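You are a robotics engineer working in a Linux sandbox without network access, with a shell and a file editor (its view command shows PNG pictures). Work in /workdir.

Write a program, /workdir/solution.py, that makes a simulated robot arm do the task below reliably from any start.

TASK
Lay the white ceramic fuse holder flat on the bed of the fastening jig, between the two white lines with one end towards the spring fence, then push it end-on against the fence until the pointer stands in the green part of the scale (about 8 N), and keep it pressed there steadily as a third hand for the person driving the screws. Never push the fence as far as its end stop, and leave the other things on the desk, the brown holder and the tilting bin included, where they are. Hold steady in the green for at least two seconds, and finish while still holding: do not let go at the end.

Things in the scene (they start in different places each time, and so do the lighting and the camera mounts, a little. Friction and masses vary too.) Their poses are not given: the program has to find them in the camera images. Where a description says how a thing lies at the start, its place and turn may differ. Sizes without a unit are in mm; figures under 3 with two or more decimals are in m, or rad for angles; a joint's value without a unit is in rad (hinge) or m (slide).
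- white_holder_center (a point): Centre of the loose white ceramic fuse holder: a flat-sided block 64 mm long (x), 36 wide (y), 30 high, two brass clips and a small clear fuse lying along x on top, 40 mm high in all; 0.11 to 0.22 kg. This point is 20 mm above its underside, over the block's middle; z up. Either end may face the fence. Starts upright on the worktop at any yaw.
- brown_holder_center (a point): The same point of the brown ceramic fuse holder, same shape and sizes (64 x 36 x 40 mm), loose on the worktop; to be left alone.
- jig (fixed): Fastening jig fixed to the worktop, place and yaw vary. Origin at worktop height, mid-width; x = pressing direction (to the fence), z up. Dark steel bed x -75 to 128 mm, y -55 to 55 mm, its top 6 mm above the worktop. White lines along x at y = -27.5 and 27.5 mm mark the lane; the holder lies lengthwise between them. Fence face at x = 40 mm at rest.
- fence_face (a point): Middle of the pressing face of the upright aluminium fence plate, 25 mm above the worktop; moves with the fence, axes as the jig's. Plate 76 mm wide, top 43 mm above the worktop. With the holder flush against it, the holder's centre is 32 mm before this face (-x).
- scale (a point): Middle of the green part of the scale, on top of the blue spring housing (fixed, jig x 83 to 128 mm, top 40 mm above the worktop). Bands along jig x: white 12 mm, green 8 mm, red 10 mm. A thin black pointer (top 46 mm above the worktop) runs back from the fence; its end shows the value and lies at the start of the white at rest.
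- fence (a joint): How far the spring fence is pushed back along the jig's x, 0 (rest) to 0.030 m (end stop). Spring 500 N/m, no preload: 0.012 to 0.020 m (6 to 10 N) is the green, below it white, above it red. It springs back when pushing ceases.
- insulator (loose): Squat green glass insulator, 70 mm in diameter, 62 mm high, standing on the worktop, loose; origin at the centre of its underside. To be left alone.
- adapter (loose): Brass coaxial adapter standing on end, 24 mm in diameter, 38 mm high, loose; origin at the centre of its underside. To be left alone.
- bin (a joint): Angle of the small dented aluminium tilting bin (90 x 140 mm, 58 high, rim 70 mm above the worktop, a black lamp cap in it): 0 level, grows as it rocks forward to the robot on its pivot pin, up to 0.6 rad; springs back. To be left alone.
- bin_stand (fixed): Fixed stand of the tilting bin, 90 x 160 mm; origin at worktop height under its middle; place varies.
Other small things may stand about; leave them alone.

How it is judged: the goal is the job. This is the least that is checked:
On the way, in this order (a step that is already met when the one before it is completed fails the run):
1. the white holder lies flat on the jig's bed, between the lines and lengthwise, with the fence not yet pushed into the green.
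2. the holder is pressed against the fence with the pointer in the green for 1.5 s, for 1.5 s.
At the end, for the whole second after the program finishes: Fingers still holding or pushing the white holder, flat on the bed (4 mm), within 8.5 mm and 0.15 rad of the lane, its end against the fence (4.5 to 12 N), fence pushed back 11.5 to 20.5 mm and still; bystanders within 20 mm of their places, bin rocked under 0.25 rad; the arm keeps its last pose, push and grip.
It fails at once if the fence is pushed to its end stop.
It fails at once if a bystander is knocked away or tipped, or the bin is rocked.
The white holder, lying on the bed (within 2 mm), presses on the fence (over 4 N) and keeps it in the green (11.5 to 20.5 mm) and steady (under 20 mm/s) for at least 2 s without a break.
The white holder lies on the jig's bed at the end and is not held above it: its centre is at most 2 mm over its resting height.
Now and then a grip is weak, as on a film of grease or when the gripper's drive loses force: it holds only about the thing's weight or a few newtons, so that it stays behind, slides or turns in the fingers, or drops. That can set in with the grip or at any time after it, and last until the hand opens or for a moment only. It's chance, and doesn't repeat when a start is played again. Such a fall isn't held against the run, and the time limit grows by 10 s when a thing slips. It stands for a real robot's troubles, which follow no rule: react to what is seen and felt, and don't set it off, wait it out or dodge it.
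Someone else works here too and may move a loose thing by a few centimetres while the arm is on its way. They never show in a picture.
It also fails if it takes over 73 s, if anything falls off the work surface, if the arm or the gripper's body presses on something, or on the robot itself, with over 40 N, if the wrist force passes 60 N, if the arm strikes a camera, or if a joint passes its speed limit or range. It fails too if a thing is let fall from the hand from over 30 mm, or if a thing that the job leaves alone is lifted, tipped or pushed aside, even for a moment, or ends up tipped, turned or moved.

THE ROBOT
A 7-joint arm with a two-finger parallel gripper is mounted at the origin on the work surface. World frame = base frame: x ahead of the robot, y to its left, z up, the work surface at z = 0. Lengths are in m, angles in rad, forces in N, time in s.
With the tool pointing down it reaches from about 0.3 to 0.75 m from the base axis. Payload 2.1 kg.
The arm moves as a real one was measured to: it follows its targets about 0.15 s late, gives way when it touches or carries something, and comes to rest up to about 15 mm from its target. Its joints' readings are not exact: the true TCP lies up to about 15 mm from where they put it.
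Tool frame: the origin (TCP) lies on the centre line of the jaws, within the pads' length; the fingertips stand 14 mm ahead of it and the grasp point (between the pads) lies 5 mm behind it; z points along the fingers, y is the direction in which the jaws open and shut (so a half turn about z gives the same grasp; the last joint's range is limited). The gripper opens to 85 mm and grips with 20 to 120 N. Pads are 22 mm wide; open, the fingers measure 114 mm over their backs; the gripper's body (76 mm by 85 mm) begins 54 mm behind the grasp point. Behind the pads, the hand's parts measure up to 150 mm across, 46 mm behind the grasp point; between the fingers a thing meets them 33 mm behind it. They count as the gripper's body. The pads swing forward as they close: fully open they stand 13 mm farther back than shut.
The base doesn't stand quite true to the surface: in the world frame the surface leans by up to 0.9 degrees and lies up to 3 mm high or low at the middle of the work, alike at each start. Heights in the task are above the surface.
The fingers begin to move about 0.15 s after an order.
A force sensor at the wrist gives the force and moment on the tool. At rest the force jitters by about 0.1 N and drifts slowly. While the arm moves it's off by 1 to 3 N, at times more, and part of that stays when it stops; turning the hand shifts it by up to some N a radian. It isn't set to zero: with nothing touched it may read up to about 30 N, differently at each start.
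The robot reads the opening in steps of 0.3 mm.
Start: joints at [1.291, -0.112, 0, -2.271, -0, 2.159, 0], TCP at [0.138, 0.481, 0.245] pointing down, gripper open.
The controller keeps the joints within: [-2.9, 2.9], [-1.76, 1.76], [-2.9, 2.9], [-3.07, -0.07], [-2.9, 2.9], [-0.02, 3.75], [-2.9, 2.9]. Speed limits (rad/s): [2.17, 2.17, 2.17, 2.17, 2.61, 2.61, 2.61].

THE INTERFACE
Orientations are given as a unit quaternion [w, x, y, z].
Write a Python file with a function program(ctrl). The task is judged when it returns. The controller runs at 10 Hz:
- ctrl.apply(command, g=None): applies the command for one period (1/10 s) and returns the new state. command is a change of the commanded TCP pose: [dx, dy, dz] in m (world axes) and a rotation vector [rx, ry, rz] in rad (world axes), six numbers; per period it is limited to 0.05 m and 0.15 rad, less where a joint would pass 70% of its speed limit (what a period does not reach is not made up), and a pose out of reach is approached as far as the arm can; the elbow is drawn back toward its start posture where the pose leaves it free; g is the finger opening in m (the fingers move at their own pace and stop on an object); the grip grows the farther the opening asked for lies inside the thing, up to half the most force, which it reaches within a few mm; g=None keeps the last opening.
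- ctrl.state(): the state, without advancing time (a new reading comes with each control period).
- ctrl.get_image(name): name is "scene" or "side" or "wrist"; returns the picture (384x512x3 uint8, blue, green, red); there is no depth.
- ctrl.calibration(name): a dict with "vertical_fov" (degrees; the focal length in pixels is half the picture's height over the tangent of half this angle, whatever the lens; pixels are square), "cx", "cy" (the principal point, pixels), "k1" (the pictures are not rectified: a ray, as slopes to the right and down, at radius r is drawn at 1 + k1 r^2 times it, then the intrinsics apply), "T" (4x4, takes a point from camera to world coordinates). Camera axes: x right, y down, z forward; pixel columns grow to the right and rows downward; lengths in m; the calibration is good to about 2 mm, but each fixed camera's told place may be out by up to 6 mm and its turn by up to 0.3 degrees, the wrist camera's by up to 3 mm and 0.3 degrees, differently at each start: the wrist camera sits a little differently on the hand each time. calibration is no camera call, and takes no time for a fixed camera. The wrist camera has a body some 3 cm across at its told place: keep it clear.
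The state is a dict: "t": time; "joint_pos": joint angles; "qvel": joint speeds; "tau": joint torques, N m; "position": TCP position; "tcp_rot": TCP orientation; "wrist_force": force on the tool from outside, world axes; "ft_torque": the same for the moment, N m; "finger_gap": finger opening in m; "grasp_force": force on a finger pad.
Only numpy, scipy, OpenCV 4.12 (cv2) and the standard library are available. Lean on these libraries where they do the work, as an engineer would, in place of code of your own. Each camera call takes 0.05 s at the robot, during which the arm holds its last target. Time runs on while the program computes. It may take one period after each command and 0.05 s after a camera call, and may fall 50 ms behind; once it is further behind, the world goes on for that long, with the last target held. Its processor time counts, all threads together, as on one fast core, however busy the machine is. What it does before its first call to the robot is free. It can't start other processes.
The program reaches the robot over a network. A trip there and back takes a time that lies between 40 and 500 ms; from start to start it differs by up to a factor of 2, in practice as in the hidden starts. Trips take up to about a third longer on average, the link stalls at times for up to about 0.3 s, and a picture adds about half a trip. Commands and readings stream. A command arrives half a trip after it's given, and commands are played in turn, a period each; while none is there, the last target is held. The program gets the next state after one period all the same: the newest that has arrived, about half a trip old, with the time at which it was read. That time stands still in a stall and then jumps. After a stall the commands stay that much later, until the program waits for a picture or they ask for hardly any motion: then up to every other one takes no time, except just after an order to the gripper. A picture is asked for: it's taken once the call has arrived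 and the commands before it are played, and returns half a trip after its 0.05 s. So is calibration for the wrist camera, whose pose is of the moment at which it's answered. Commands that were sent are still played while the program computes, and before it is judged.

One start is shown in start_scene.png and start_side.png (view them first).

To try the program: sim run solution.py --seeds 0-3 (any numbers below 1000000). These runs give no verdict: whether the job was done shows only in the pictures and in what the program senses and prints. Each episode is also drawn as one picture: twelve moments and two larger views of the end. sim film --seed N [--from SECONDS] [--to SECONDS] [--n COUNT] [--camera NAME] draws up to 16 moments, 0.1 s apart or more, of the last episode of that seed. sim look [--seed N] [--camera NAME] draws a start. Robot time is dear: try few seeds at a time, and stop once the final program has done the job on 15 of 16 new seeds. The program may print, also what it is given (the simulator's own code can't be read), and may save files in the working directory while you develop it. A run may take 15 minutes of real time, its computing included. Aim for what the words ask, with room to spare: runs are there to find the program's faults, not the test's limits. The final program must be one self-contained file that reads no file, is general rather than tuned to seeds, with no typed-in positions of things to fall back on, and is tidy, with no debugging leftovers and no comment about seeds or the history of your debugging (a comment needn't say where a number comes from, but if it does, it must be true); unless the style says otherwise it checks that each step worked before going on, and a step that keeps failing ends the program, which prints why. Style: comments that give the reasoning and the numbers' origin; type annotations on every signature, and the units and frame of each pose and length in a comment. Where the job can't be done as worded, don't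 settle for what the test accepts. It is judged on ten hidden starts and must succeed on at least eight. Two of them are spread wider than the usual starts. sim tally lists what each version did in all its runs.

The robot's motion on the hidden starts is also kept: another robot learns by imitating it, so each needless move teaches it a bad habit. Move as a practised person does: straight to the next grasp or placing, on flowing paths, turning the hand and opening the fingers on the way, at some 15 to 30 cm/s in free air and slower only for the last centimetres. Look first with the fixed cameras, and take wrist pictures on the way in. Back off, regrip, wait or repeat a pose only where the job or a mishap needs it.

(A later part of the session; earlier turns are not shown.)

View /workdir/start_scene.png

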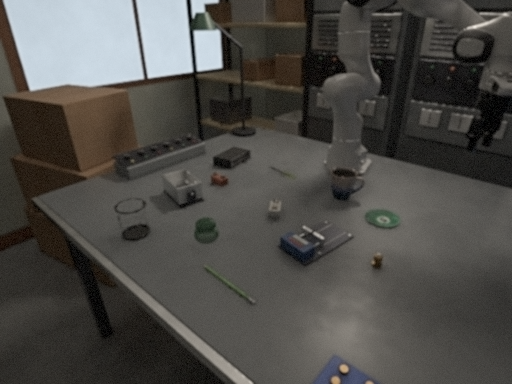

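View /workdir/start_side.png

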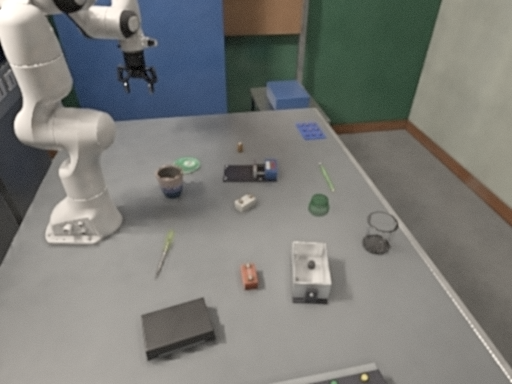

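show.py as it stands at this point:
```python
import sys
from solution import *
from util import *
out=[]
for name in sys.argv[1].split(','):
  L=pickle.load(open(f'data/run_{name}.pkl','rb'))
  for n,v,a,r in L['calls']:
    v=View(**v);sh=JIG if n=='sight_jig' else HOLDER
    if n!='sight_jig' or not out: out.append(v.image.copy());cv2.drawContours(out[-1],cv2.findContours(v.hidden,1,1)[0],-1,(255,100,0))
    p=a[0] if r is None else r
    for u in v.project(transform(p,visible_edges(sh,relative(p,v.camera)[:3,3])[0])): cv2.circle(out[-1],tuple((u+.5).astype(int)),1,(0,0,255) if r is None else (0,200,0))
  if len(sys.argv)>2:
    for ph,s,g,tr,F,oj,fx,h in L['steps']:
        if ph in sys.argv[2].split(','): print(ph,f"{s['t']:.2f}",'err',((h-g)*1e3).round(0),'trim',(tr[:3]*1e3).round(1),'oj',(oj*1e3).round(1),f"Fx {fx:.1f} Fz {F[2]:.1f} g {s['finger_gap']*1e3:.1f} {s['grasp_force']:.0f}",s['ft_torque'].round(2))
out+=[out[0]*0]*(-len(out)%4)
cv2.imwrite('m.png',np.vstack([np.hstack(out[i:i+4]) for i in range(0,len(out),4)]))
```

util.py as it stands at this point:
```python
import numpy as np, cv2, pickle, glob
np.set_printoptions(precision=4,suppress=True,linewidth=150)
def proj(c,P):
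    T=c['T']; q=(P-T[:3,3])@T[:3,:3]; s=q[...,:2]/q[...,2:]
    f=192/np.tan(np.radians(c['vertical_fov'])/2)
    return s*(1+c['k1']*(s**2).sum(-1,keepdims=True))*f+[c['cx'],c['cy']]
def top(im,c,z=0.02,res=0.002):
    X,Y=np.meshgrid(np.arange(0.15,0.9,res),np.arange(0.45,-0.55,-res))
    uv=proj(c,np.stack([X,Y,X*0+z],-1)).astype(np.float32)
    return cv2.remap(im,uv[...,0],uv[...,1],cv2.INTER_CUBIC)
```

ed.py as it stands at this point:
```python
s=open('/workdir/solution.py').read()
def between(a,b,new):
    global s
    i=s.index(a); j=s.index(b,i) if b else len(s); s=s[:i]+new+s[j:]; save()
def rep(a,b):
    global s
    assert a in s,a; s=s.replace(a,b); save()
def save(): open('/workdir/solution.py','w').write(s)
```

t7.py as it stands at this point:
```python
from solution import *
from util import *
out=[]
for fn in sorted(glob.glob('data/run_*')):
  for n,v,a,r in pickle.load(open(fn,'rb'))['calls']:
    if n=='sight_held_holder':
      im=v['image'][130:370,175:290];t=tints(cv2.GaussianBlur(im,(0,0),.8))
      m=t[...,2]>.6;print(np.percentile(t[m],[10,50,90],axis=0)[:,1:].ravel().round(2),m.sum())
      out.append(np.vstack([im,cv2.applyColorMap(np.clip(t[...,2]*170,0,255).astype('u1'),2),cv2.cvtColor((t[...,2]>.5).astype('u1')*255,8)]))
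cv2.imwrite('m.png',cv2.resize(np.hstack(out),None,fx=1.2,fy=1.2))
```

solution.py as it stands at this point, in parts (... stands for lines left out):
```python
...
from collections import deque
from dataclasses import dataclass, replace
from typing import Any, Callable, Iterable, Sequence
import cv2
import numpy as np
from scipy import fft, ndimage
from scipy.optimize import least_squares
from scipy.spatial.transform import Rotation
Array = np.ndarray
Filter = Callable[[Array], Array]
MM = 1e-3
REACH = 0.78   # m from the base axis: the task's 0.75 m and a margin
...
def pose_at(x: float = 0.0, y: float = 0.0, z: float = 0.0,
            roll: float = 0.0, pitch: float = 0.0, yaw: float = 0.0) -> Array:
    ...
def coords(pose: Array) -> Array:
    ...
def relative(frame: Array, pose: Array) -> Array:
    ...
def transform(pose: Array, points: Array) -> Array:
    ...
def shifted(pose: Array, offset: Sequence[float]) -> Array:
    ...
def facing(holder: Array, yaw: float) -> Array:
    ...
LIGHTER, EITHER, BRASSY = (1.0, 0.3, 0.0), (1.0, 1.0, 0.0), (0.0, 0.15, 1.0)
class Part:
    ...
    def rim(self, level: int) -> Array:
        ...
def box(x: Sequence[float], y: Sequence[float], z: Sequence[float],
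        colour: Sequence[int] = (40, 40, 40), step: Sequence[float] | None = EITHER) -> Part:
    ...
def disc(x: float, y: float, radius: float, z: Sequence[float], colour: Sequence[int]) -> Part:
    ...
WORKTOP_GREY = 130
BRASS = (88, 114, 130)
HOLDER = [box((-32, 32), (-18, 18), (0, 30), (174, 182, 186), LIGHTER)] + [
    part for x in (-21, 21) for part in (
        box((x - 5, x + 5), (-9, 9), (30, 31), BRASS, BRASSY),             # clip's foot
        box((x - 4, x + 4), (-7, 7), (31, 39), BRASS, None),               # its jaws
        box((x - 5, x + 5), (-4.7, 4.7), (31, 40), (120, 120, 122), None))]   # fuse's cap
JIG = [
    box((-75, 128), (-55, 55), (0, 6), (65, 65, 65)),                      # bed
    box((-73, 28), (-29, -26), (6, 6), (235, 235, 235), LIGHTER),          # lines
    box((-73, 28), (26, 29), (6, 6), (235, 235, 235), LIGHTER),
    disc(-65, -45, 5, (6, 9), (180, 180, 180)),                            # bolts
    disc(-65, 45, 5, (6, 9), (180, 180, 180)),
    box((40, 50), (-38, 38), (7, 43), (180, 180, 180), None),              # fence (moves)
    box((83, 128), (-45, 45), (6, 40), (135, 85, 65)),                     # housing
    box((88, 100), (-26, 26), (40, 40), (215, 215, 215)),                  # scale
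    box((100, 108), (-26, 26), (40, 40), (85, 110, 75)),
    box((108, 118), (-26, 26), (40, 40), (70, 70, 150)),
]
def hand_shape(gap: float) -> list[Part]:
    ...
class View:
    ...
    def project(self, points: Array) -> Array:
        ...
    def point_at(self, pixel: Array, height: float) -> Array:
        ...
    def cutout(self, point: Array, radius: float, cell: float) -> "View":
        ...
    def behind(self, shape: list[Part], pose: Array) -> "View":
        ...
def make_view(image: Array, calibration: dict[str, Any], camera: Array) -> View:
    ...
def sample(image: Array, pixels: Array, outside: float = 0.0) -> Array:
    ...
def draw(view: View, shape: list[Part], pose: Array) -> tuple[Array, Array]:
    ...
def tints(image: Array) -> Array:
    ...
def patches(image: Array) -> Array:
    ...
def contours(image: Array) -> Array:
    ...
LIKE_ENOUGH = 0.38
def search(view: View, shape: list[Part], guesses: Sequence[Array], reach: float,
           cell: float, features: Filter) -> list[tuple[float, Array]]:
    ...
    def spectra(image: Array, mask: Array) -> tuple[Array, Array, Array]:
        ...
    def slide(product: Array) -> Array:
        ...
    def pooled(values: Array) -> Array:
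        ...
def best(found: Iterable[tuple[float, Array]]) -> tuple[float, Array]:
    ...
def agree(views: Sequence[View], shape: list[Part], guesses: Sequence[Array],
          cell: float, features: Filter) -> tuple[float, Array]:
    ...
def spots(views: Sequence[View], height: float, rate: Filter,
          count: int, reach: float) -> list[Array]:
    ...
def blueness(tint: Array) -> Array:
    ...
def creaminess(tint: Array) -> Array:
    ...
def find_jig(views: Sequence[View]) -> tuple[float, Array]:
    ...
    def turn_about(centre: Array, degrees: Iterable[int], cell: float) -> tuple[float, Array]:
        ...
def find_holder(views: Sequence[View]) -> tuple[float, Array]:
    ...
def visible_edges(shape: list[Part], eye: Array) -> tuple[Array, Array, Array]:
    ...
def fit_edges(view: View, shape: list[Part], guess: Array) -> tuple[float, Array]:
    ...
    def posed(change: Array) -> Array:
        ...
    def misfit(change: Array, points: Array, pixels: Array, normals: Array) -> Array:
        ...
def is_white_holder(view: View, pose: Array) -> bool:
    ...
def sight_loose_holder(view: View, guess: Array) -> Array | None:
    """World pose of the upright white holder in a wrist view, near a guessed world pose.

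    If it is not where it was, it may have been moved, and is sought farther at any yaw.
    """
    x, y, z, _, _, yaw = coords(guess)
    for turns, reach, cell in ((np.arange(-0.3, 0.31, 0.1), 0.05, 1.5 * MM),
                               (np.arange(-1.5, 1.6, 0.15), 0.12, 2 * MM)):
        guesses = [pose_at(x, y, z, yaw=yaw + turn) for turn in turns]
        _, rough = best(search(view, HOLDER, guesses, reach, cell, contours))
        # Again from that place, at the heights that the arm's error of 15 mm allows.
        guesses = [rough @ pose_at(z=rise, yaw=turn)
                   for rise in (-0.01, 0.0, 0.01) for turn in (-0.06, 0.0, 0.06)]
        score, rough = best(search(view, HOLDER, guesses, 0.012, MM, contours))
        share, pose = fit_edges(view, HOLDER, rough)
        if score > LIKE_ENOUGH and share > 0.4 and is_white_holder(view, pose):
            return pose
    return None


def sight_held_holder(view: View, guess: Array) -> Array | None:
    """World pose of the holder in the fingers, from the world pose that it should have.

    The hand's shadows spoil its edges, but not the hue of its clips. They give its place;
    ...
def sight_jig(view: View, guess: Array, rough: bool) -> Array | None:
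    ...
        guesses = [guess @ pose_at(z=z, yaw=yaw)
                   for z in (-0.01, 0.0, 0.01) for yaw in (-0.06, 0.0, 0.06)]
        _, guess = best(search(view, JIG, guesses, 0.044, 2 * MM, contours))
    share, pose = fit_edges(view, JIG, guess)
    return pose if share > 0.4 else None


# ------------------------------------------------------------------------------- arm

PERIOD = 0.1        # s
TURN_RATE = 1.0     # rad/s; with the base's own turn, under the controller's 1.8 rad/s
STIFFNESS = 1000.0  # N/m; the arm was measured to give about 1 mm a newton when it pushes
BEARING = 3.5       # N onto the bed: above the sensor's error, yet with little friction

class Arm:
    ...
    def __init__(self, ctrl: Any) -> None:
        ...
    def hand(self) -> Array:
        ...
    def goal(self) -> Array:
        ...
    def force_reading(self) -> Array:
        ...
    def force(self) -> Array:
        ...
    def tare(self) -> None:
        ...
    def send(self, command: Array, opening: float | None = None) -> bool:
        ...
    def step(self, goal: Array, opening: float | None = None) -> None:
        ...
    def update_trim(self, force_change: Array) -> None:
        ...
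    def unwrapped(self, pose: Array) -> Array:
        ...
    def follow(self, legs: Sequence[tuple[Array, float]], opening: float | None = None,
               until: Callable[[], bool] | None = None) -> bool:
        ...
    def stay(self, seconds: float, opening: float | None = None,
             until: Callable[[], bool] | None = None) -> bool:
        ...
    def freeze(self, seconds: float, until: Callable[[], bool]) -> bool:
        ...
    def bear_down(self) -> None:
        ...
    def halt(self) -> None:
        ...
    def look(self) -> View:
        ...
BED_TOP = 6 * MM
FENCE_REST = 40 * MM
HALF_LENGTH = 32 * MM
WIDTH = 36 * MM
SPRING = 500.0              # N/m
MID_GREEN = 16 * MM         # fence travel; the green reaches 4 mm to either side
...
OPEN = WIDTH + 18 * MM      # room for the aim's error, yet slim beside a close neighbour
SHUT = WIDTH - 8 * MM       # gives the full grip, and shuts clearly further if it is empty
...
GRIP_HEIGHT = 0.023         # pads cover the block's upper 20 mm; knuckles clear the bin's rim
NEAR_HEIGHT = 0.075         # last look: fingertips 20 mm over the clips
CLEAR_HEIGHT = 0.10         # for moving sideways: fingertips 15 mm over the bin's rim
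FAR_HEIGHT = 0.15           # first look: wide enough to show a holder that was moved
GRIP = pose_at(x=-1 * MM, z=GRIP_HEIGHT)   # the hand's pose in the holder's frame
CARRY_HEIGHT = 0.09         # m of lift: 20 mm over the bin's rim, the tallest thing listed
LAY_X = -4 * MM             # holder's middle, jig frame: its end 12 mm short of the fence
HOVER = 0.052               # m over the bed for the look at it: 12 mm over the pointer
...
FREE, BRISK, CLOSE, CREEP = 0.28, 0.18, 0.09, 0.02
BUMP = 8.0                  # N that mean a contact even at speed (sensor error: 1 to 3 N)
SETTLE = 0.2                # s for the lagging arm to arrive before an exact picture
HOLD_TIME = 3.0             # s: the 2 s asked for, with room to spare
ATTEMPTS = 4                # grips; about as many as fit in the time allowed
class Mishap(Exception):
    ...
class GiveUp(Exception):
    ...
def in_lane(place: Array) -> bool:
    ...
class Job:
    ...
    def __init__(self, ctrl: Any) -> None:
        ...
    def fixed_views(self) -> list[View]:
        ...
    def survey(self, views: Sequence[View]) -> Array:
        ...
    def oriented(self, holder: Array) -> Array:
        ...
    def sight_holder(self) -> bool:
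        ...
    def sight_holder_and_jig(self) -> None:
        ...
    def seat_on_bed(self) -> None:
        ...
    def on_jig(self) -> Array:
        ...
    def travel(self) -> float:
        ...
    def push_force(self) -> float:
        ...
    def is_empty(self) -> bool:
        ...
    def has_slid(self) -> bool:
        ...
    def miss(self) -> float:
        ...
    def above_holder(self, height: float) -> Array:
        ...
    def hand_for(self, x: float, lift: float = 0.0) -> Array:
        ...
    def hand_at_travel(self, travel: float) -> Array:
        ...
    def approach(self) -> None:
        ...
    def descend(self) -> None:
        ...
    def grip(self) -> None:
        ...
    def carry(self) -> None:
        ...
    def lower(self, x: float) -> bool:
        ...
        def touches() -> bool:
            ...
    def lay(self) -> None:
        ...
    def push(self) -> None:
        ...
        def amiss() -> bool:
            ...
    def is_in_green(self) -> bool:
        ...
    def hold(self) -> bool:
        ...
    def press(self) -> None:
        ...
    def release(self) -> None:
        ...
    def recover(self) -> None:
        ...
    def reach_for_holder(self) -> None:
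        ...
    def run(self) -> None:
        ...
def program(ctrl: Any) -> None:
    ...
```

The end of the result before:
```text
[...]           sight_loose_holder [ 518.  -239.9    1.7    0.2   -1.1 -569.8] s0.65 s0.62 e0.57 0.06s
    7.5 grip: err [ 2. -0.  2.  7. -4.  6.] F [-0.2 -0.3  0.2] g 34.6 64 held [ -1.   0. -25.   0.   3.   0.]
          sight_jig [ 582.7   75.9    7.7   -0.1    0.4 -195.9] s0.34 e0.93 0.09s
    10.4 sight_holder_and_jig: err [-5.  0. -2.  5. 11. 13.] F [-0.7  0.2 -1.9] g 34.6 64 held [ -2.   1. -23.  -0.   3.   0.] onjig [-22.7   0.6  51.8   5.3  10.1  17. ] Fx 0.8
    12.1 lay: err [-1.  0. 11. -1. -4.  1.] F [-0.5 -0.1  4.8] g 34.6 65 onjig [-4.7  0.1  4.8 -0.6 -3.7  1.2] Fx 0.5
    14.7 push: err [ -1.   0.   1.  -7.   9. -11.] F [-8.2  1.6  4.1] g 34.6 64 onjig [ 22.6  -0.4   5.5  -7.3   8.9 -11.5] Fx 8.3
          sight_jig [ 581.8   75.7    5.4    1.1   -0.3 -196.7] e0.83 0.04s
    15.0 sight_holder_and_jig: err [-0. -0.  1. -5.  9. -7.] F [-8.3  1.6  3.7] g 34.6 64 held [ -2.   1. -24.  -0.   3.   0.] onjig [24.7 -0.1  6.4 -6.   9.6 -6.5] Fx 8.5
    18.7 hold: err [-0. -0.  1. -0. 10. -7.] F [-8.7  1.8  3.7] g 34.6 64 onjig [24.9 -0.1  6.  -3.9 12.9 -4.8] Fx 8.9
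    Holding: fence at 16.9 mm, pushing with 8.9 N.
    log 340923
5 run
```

```bash
cd /workdir; python3 show.py 337406 push | awk 'NR%2==0' | cut -c1-150;  grep -A40 '^seed 10' out_9-13.txt | grep -e sight_jig -e and_jig | cut -c1-190; cat > sh2.py <<'E'
import sys
from solution import *
from util import *
out=[]
for a in sys.argv[1:]:
  name,k=a.split(':');C=[c for c in pickle.load(open(f'data/run_{name}.pkl','rb'))['calls'] if c[0]!='sight_held_holder']
  n,v,a,r=C[int(k)];v=View(**v);sh=JIG if n=='sight_jig' else HOLDER;r=globals()[n](v,*a);p=a[0] if r is None else r
  im=cv2.resize(v.image[:300,70:400],None,fx=2,fy=2,interpolation=cv2.INTER_CUBIC)
  for u in v.project(transform(p,visible_edges(sh,relative(p,v.camera)[:3,3])[0])): cv2.circle(im,tuple(((u-[70,0]+.5)*2).astype(int)),1,(0,0,255) if r is None else (0,200,0),-1)
  out.append(im)
out+=[out[0]*0]*(-len(out)%3)
cv2.imwrite('m.png',np.vstack([np.hstack(out[i:i+3]) for i in range(0,len(out),3)]))
E
python3 sh2.py 337406:1 337406:2 337406:3 371506:0 371506:1 371506:4
```

View /workdir/m.png

```text
push 12.56 err [-1. -1. -0.  1. -4. -0.] trim [ 5.9  0.7 -2.2] oj [-3.5 -0.8  7.9  0.9 -4.2 -0. ] Fx 1.6 Fz 7.2 g 34.6 66 [-1.23  0.9   0.31]
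push 12.75 err [-3.  0.  0.  1. -5.  0.] trim [ 5.4  0.4 -1.7] oj [-3.1 -0.6  8.   0.5 -5.5  0.5] Fx 1.2 Fz 3.4 g 34.6 65 [-1.03  0.69  0.28]
push 12.88 err [-6.  1.  0.  1. -7. -1.] trim [ 5.3  0.2 -1.9] oj [-1.8 -0.5  8.1  0.7 -6.7 -0.8] Fx 1.1 Fz 2.6 g 34.6 65 [-1.04  0.67  0.31]
push 13.15 err [-6.  1.  0.  2. -9. -5.] trim [ 5.5 -0.  -2.1] oj [ 2.3 -0.2  8.1  1.8 -9.5 -5.3] Fx 1.4 Fz 3.0 g 34.6 65 [-0.94  1.07  0.3 ]
push 13.36 err [ -7.   2.   0.   2. -11.  -8.] trim [ 6.4 -0.1 -2.1] oj [  4.7  -0.2   8.1   2.4 -11.   -8. ] Fx 2.7 Fz 3.3 g 34.6 65 [-0.86  1.52  0.
push 13.55 err [ -9.   2.   0.   3. -13. -11.] trim [ 7.7 -0.1 -2. ] oj [  7.5  -0.    8.1   3.2 -13.  -11.3] Fx 4.5 Fz 4.2 g 34.6 65 [-0.88  2.02  0.
push 13.75 err [ -9.   3.   0.   4. -15. -15.] trim [ 9.2  0.1 -1.4] oj [ 10.7   0.4   8.1   3.6 -14.7 -14.5] Fx 6.6 Fz 5.6 g 34.6 65 [-0.8   2.52  0.
push 13.96 err [ -9.   3.   0.  -0. -11. -13.] trim [10.  -0.4 -0.7] oj [ 13.8   0.5   8.2  -0.2 -10.7 -13. ] Fx 7.6 Fz 6.1 g 34.6 65 [-0.77  2.81  0.
push 14.15 err [-7.  2.  0. -4. -4. -9.] trim [11.6 -0.7  0.1] oj [16.6  0.4  8.3 -4.4 -4.3 -9. ] Fx 8.8 Fz 6.0 g 34.6 65 [-0.79  3.01  0.34]
push 14.36 err [-5.  2.  0. -7.  1. -7.] trim [13.8 -1.1  0.7] oj [18.2  0.3  8.4 -6.6  1.2 -7.3] Fx 9.8 Fz 5.4 g 34.6 65 [-0.77  3.06  0.23]
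push 14.56 err [-4.  2.  0. -7.  5. -6.] trim [15.7 -2.   1.2] oj [19.4  0.3  8.5 -7.3  4.7 -6.3] Fx 10.5 Fz 5.1 g 34.6 65 [-0.78  3.15  0.18]
push 14.75 err [-3.  1.  1. -7.  7. -5.] trim [17.5 -2.8  1.6] oj [20.6  0.2  8.5 -6.9  6.5 -5.3] Fx 10.9 Fz 4.8 g 34.6 65 [-0.75  3.24  0.14]
push 14.96 err [-2.  1.  1. -6.  7. -4.] trim [19.  -3.2  1.9] oj [21.9  0.2  8.6 -5.7  7.4 -4.2] Fx 11.2 Fz 4.3 g 34.6 65 [-0.65  3.34  0.13]
push 15.16 err [-1.  1.  1. -5.  8. -3.] trim [20.1 -3.8  2.1] oj [22.7  0.2  8.6 -4.5  7.7 -3. ] Fx 11.7 Fz 3.9 g 34.6 65 [-0.59  3.44  0.12]
          sight_jig [ 521.7   22.9    3.7   -0.1   -0.7 -287.3] s0.58 e0.75 0.08s
    10.1 sight_holder_and_jig: err [-3.  2. -2.  7. 12. -7.] F [-0.7 -0.1 -1.3] g 34.6 63 held [ -0.  -2. -28.  -0.   1.  -0.] onjig [-10.5  -4.5  54.2   6.8  12.8 -16.8] Fx 0.6
          sight_jig [ 520.4   23.5    1.2    0.7   -3.  -284.2] e0.81 0.04s
    14.7 sight_holder_and_jig: err [ 0.  0.  1. -5. 11. -5.] F [-8.9  3.3  4.4] g 34.6 64 held [ -0.  -2. -28.   0.   1.  -0.] onjig [25.1 -0.3  8.9 -5.9 13.3 -8.5] Fx 9.5
          sight_jig [ 520.4   23.5    1.3    1.5   -5.1 -284.6] e0.78 0.04s
    16.1 sight_holder_and_jig: err [ 0.  0.  1. -4. 11. -5.] F [-9.3  3.4  3.8] g 34.6 64 held [ -0.  -2. -28.  -0.   1.  -0.] onjig [25.2 -0.3  8.8 -5.5 15.8 -7.8] Fx 9.8
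          sight_jig [ 520.4   23.5    1.3    2.3   -6.7 -284.6] e0.78 0.04s
    17.4 sight_holder_and_jig: err [ 0.  0.  1. -3. 12. -5.] F [-9.3  3.5  3.7] g 34.6 64 held [ -0.  -2. -28.  -0.   1.   0.] onjig [25.2 -0.2  8.7 -5.5 17.7 -7.9] Fx 9.9
          sight_jig [ 617.2  126.7    4.8    1.4   -0.6 -382.5] s0.67 e0.90 0.09s
    9.9 sight_holder_and_jig: err [ 2.  2. -3. 23. -6. 20.] F [-0.2  0.2 -2.2] g 34.9 63 held [  0.  -0. -24.   0.   4.   0.] onjig [-6.3  3.4 49.9 21.6 -5.5  0.9] Fx 0.2
```

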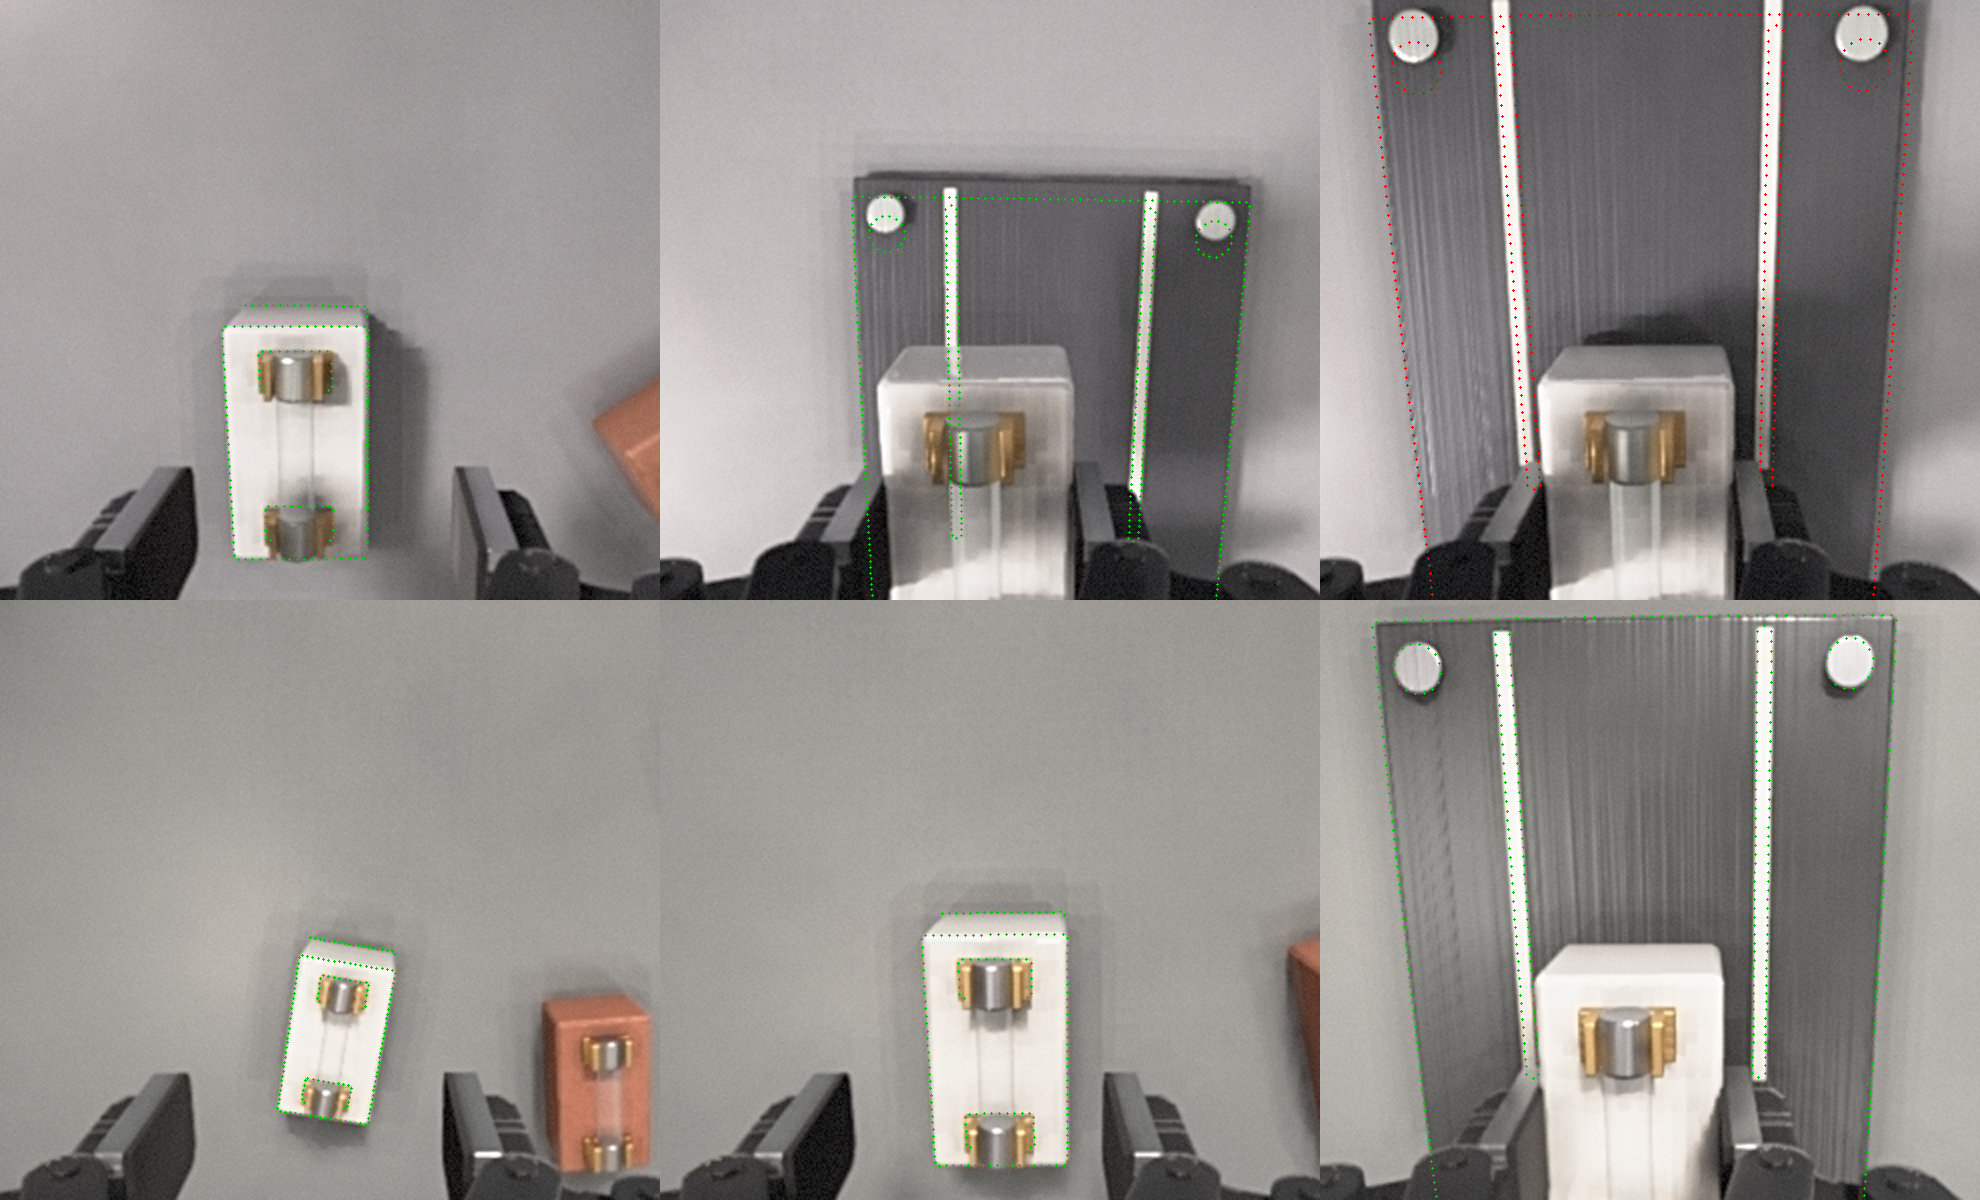

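```bash
cd /workdir; export OPENBLAS_NUM_THREADS=1; python3 - <<'E'
from ed import *
between("    if rough:\n","# ------------------------------------------------------------------------------- arm",'''    x, y, z, _, _, yaw = coords(guess)
    guess = pose_at(x, y, z, yaw=yaw)
    if rough:
        guesses = [guess @ pose_at(z=rise, yaw=turn)
                   for rise in (-0.01, 0.0, 0.01) for turn in (-0.06, 0.0, 0.06)]
        _, guess = best(search(view, JIG, guesses, 0.044, 2 * MM, contours))
    # Few edges run across the lane, and bolts and bed's end can be taken for each other,
    # so the fit is started at several places along it. Right fits reach a share of 0.6
    # to 0.9, such false ones 0.4.
    fits = []
    for along in (0, -5, 5, -10, 10, -15, 15):
        fits.append(fit_edges(view, JIG, guess @ pose_at(x=along * MM)))
        if fits[-1][0] > 0.7:
            break
    share, pose = best(fits)
    return pose if share > 0.52 else None


''')
E
cat > t9.py <<'E'
import solution as S
from solution import *
from util import *
from multiprocessing import Pool
Q=[];fe=S.fit_edges
def f(*a): r=fe(*a);Q.append(r);return r
S.fit_edges=f
def one(fn):
    C=[c for c in pickle.load(open(fn,'rb'))['calls'] if c[0]=='sight_jig'];rng=np.random.default_rng(0)
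    if not C: return fn
    v=View(**C[0][1]);Q.clear();p=sight_jig(v,*C[0][2]);s0=best(Q)[0];E=[];bad=0
    if p is None: return fn+' NONE'
    for k in range(14):
        Q.clear();q=sight_jig(v,p@pose_at(*rng.uniform(-1,1,3)*[.035,.03,.008],yaw=rng.uniform(-.08,.08)),True)
        E.append(-1 if q is None else round(np.linalg.norm((q-p)[:3,3])*1e3));bad=max([bad]+[s for s,x in Q if np.linalg.norm((x-p)[:2,3])>.0025])
    t=''
    if len(C)>1: Q.clear();q=sight_jig(View(**C[-1][1]),p,False);t=f"press {best(Q)[0]:.2f} {None if q is None else (coords(relative(p,q))[:3]*1e3).round(1)}"
    return f"{fn} {s0:.2f} worst false {bad:.2f} {E} {t}"
print('\n'.join(Pool(4).map(one,sorted(glob.glob('data/run_*')))))
E
python3 t9.py
cat > knee.py <<'E'
import sys,os
from solution import *
from util import *
for fn in sorted(glob.glob('data/run_*'),key=os.path.getmtime)[-int(sys.argv[1]):]:
    L=pickle.load(open(fn,'rb'));S=L['steps'];P=[]
    for x in S:
        if x[0]=='push': P.append(x)
        elif P: break
    if not P: continue
    yaw=P[-1][7][5];a=np.array([np.cos(yaw),np.sin(yaw),0])
    x=np.array([p[1]['position']@a for p in P])*1e3;F=-np.array([p[1]['wrist_force']@a for p in P]);xe=S[-1][1]['position']@a*1e3
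    ks=np.arange(x[0],x[-1],.1);k=ks[np.argmin([np.var(F-.5*np.maximum(x-k,0)) for k in ks])]
    print(fn,f"by force knee {xe-k:.1f} by sight {S[-1][5][0]*1e3-8:.1f}  F {S[-1][6]:.1f} Fz {S[-1][4][2]:.1f} rise {(S[-1][7][2]-P[2][7][2])*1e3:.1f}")
E
python3 knee.py 20
```

```text
data/run_333786.pkl 0.78 worst false 0.79 [4, 4, 4, 4, 4, 0, 4, 4, 0, 0, 4, 4, 0, 4] press 0.63 [-1.8 -0.1  0. ]
data/run_335902.pkl 0.75 worst false 0.75 [0, 0, 0, 0, 0, 0, 0, 0, 0, 0, 0, 4, 0, 4] press 0.84 [ 0.4  0.2 -2.1]
data/run_336932.pkl 0.90 worst false 0.79 [0, 8, 0, 0, 0, 0, 0, 0, 0, 0, 0, 0, 0, 8] press 0.85 [-0.7 -0.7 -2.8]
data/run_337406.pkl 0.79 worst false 0.70 [0, 0, 0, 8, 0, 0, 0, 8, 0, 0, 0, 0, 0, 0] press 0.75 [ 8.  -0.8 -1.2]
data/run_340923.pkl 0.93 worst false 0.33 [0, 0, 0, 0, 0, 0, 0, 0, 0, 0, 0, 0, 0, 0] press 0.78 [-0.8 -0.5 -2.2]
data/run_350266.pkl 0.84 worst false 0.75 [0, 0, 0, 0, 0, 0, 0, 0, 9, 0, 0, 0, 0, 9] press 0.76 [-0.3 -2.6 -0.2]
data/run_353878.pkl 0.84 worst false 0.73 [0, 0, 0, 9, 0, 0, 0, 0, 0, 0, 0, 0, 0, 3] press 0.77 [-0.7  1.4 -0. ]
data/run_354235.pkl 0.86 worst false 0.45 [0, 0, 0, 0, 0, 0, 0, 0, 0, 0, 0, 0, 0, 0] press 0.91 [-1.4 -0.5 -1.8]
data/run_354457.pkl 0.73 worst false 0.74 [0, 0, 0, 0, 0, 9, 0, 0, 0, 0, 0, 0, 0, 0] press 0.75 [-1.2  0.8 -0.8]
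data/run_361205.pkl 0.90 worst false 0.78 [0, 0, 0, 0, 0, 0, 0, 0, 0, 0, 0, 0, 0, 8] press 0.80 [-0.9 -1.3 -1.7]
data/run_367468.pkl 0.92 worst false 0.41 [0, 0, 0, 0, 0, 0, 0, 0, 0, 0, 0, 0, 0, 0] press 0.72 [0.  0.6 0.2]
data/run_369034.pkl 0.83 worst false 0.73 [0, 0, 0, 0, 0, 0, 0, 0, 0, 0, 0, 0, 0, 3] press 0.68 [-1.2 -0.4 -0.2]
data/run_369587.pkl 0.95 worst false 0.78 [0, 8, 0, 0, 0, 0, 0, 0, 0, 0, 0, 0, 0, 8] press 0.83 [-1.1 -1.1 -1. ]
data/run_371506.pkl 0.75 worst false 0.84 [0, 0, 0, 0, 0, 0, 0, 0, 0, 0, 0, 0, 0, 4] press 0.74 [-1.4  0.2 -2.5]
data/run_354235.pkl by force knee 17.0 by sight 16.3  F 9.1 Fz 4.0 rise 0.6
data/run_369587.pkl by force knee 15.8 by sight 15.0  F 8.5 Fz 4.0 rise 0.9
data/run_350266.pkl by force knee 17.6 by sight 15.3  F 9.6 Fz 3.6 rise 0.4
data/run_333786.pkl by force knee 14.9 by sight 14.2  F 8.4 Fz 3.3 rise 0.0
data/run_353878.pkl by force knee 18.4 by sight 17.4  F 8.2 Fz 3.4 rise 5.0
data/run_336932.pkl by force knee 18.2 by sight 15.6  F 9.8 Fz 4.3 rise 0.5
data/run_335902.pkl by force knee 17.4 by sight 15.7  F 8.6 Fz 6.0 rise -0.3
data/run_354457.pkl by force knee 14.6 by sight 15.0  F 7.7 Fz 0.7 rise 0.8
data/run_369034.pkl by force knee 19.7 by sight 16.6  F 10.5 Fz 9.1 rise 0.5
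data/run_371506.pkl by force knee 18.0 by sight 14.5  F 8.9 Fz 4.4 rise 0.7
data/run_361205.pkl by force knee 17.0 by sight 14.6  F 7.8 Fz 4.7 rise 0.2
data/run_337406.pkl by force knee 22.7 by sight 14.7  F 11.7 Fz 3.9 rise 0.6
data/run_367468.pkl by force knee 16.9 by sight 14.5  F 8.5 Fz 4.7 rise 0.8
data/run_340923.pkl by force knee 16.7 by sight 14.6  F 8.3 Fz 4.1 rise 0.6
```

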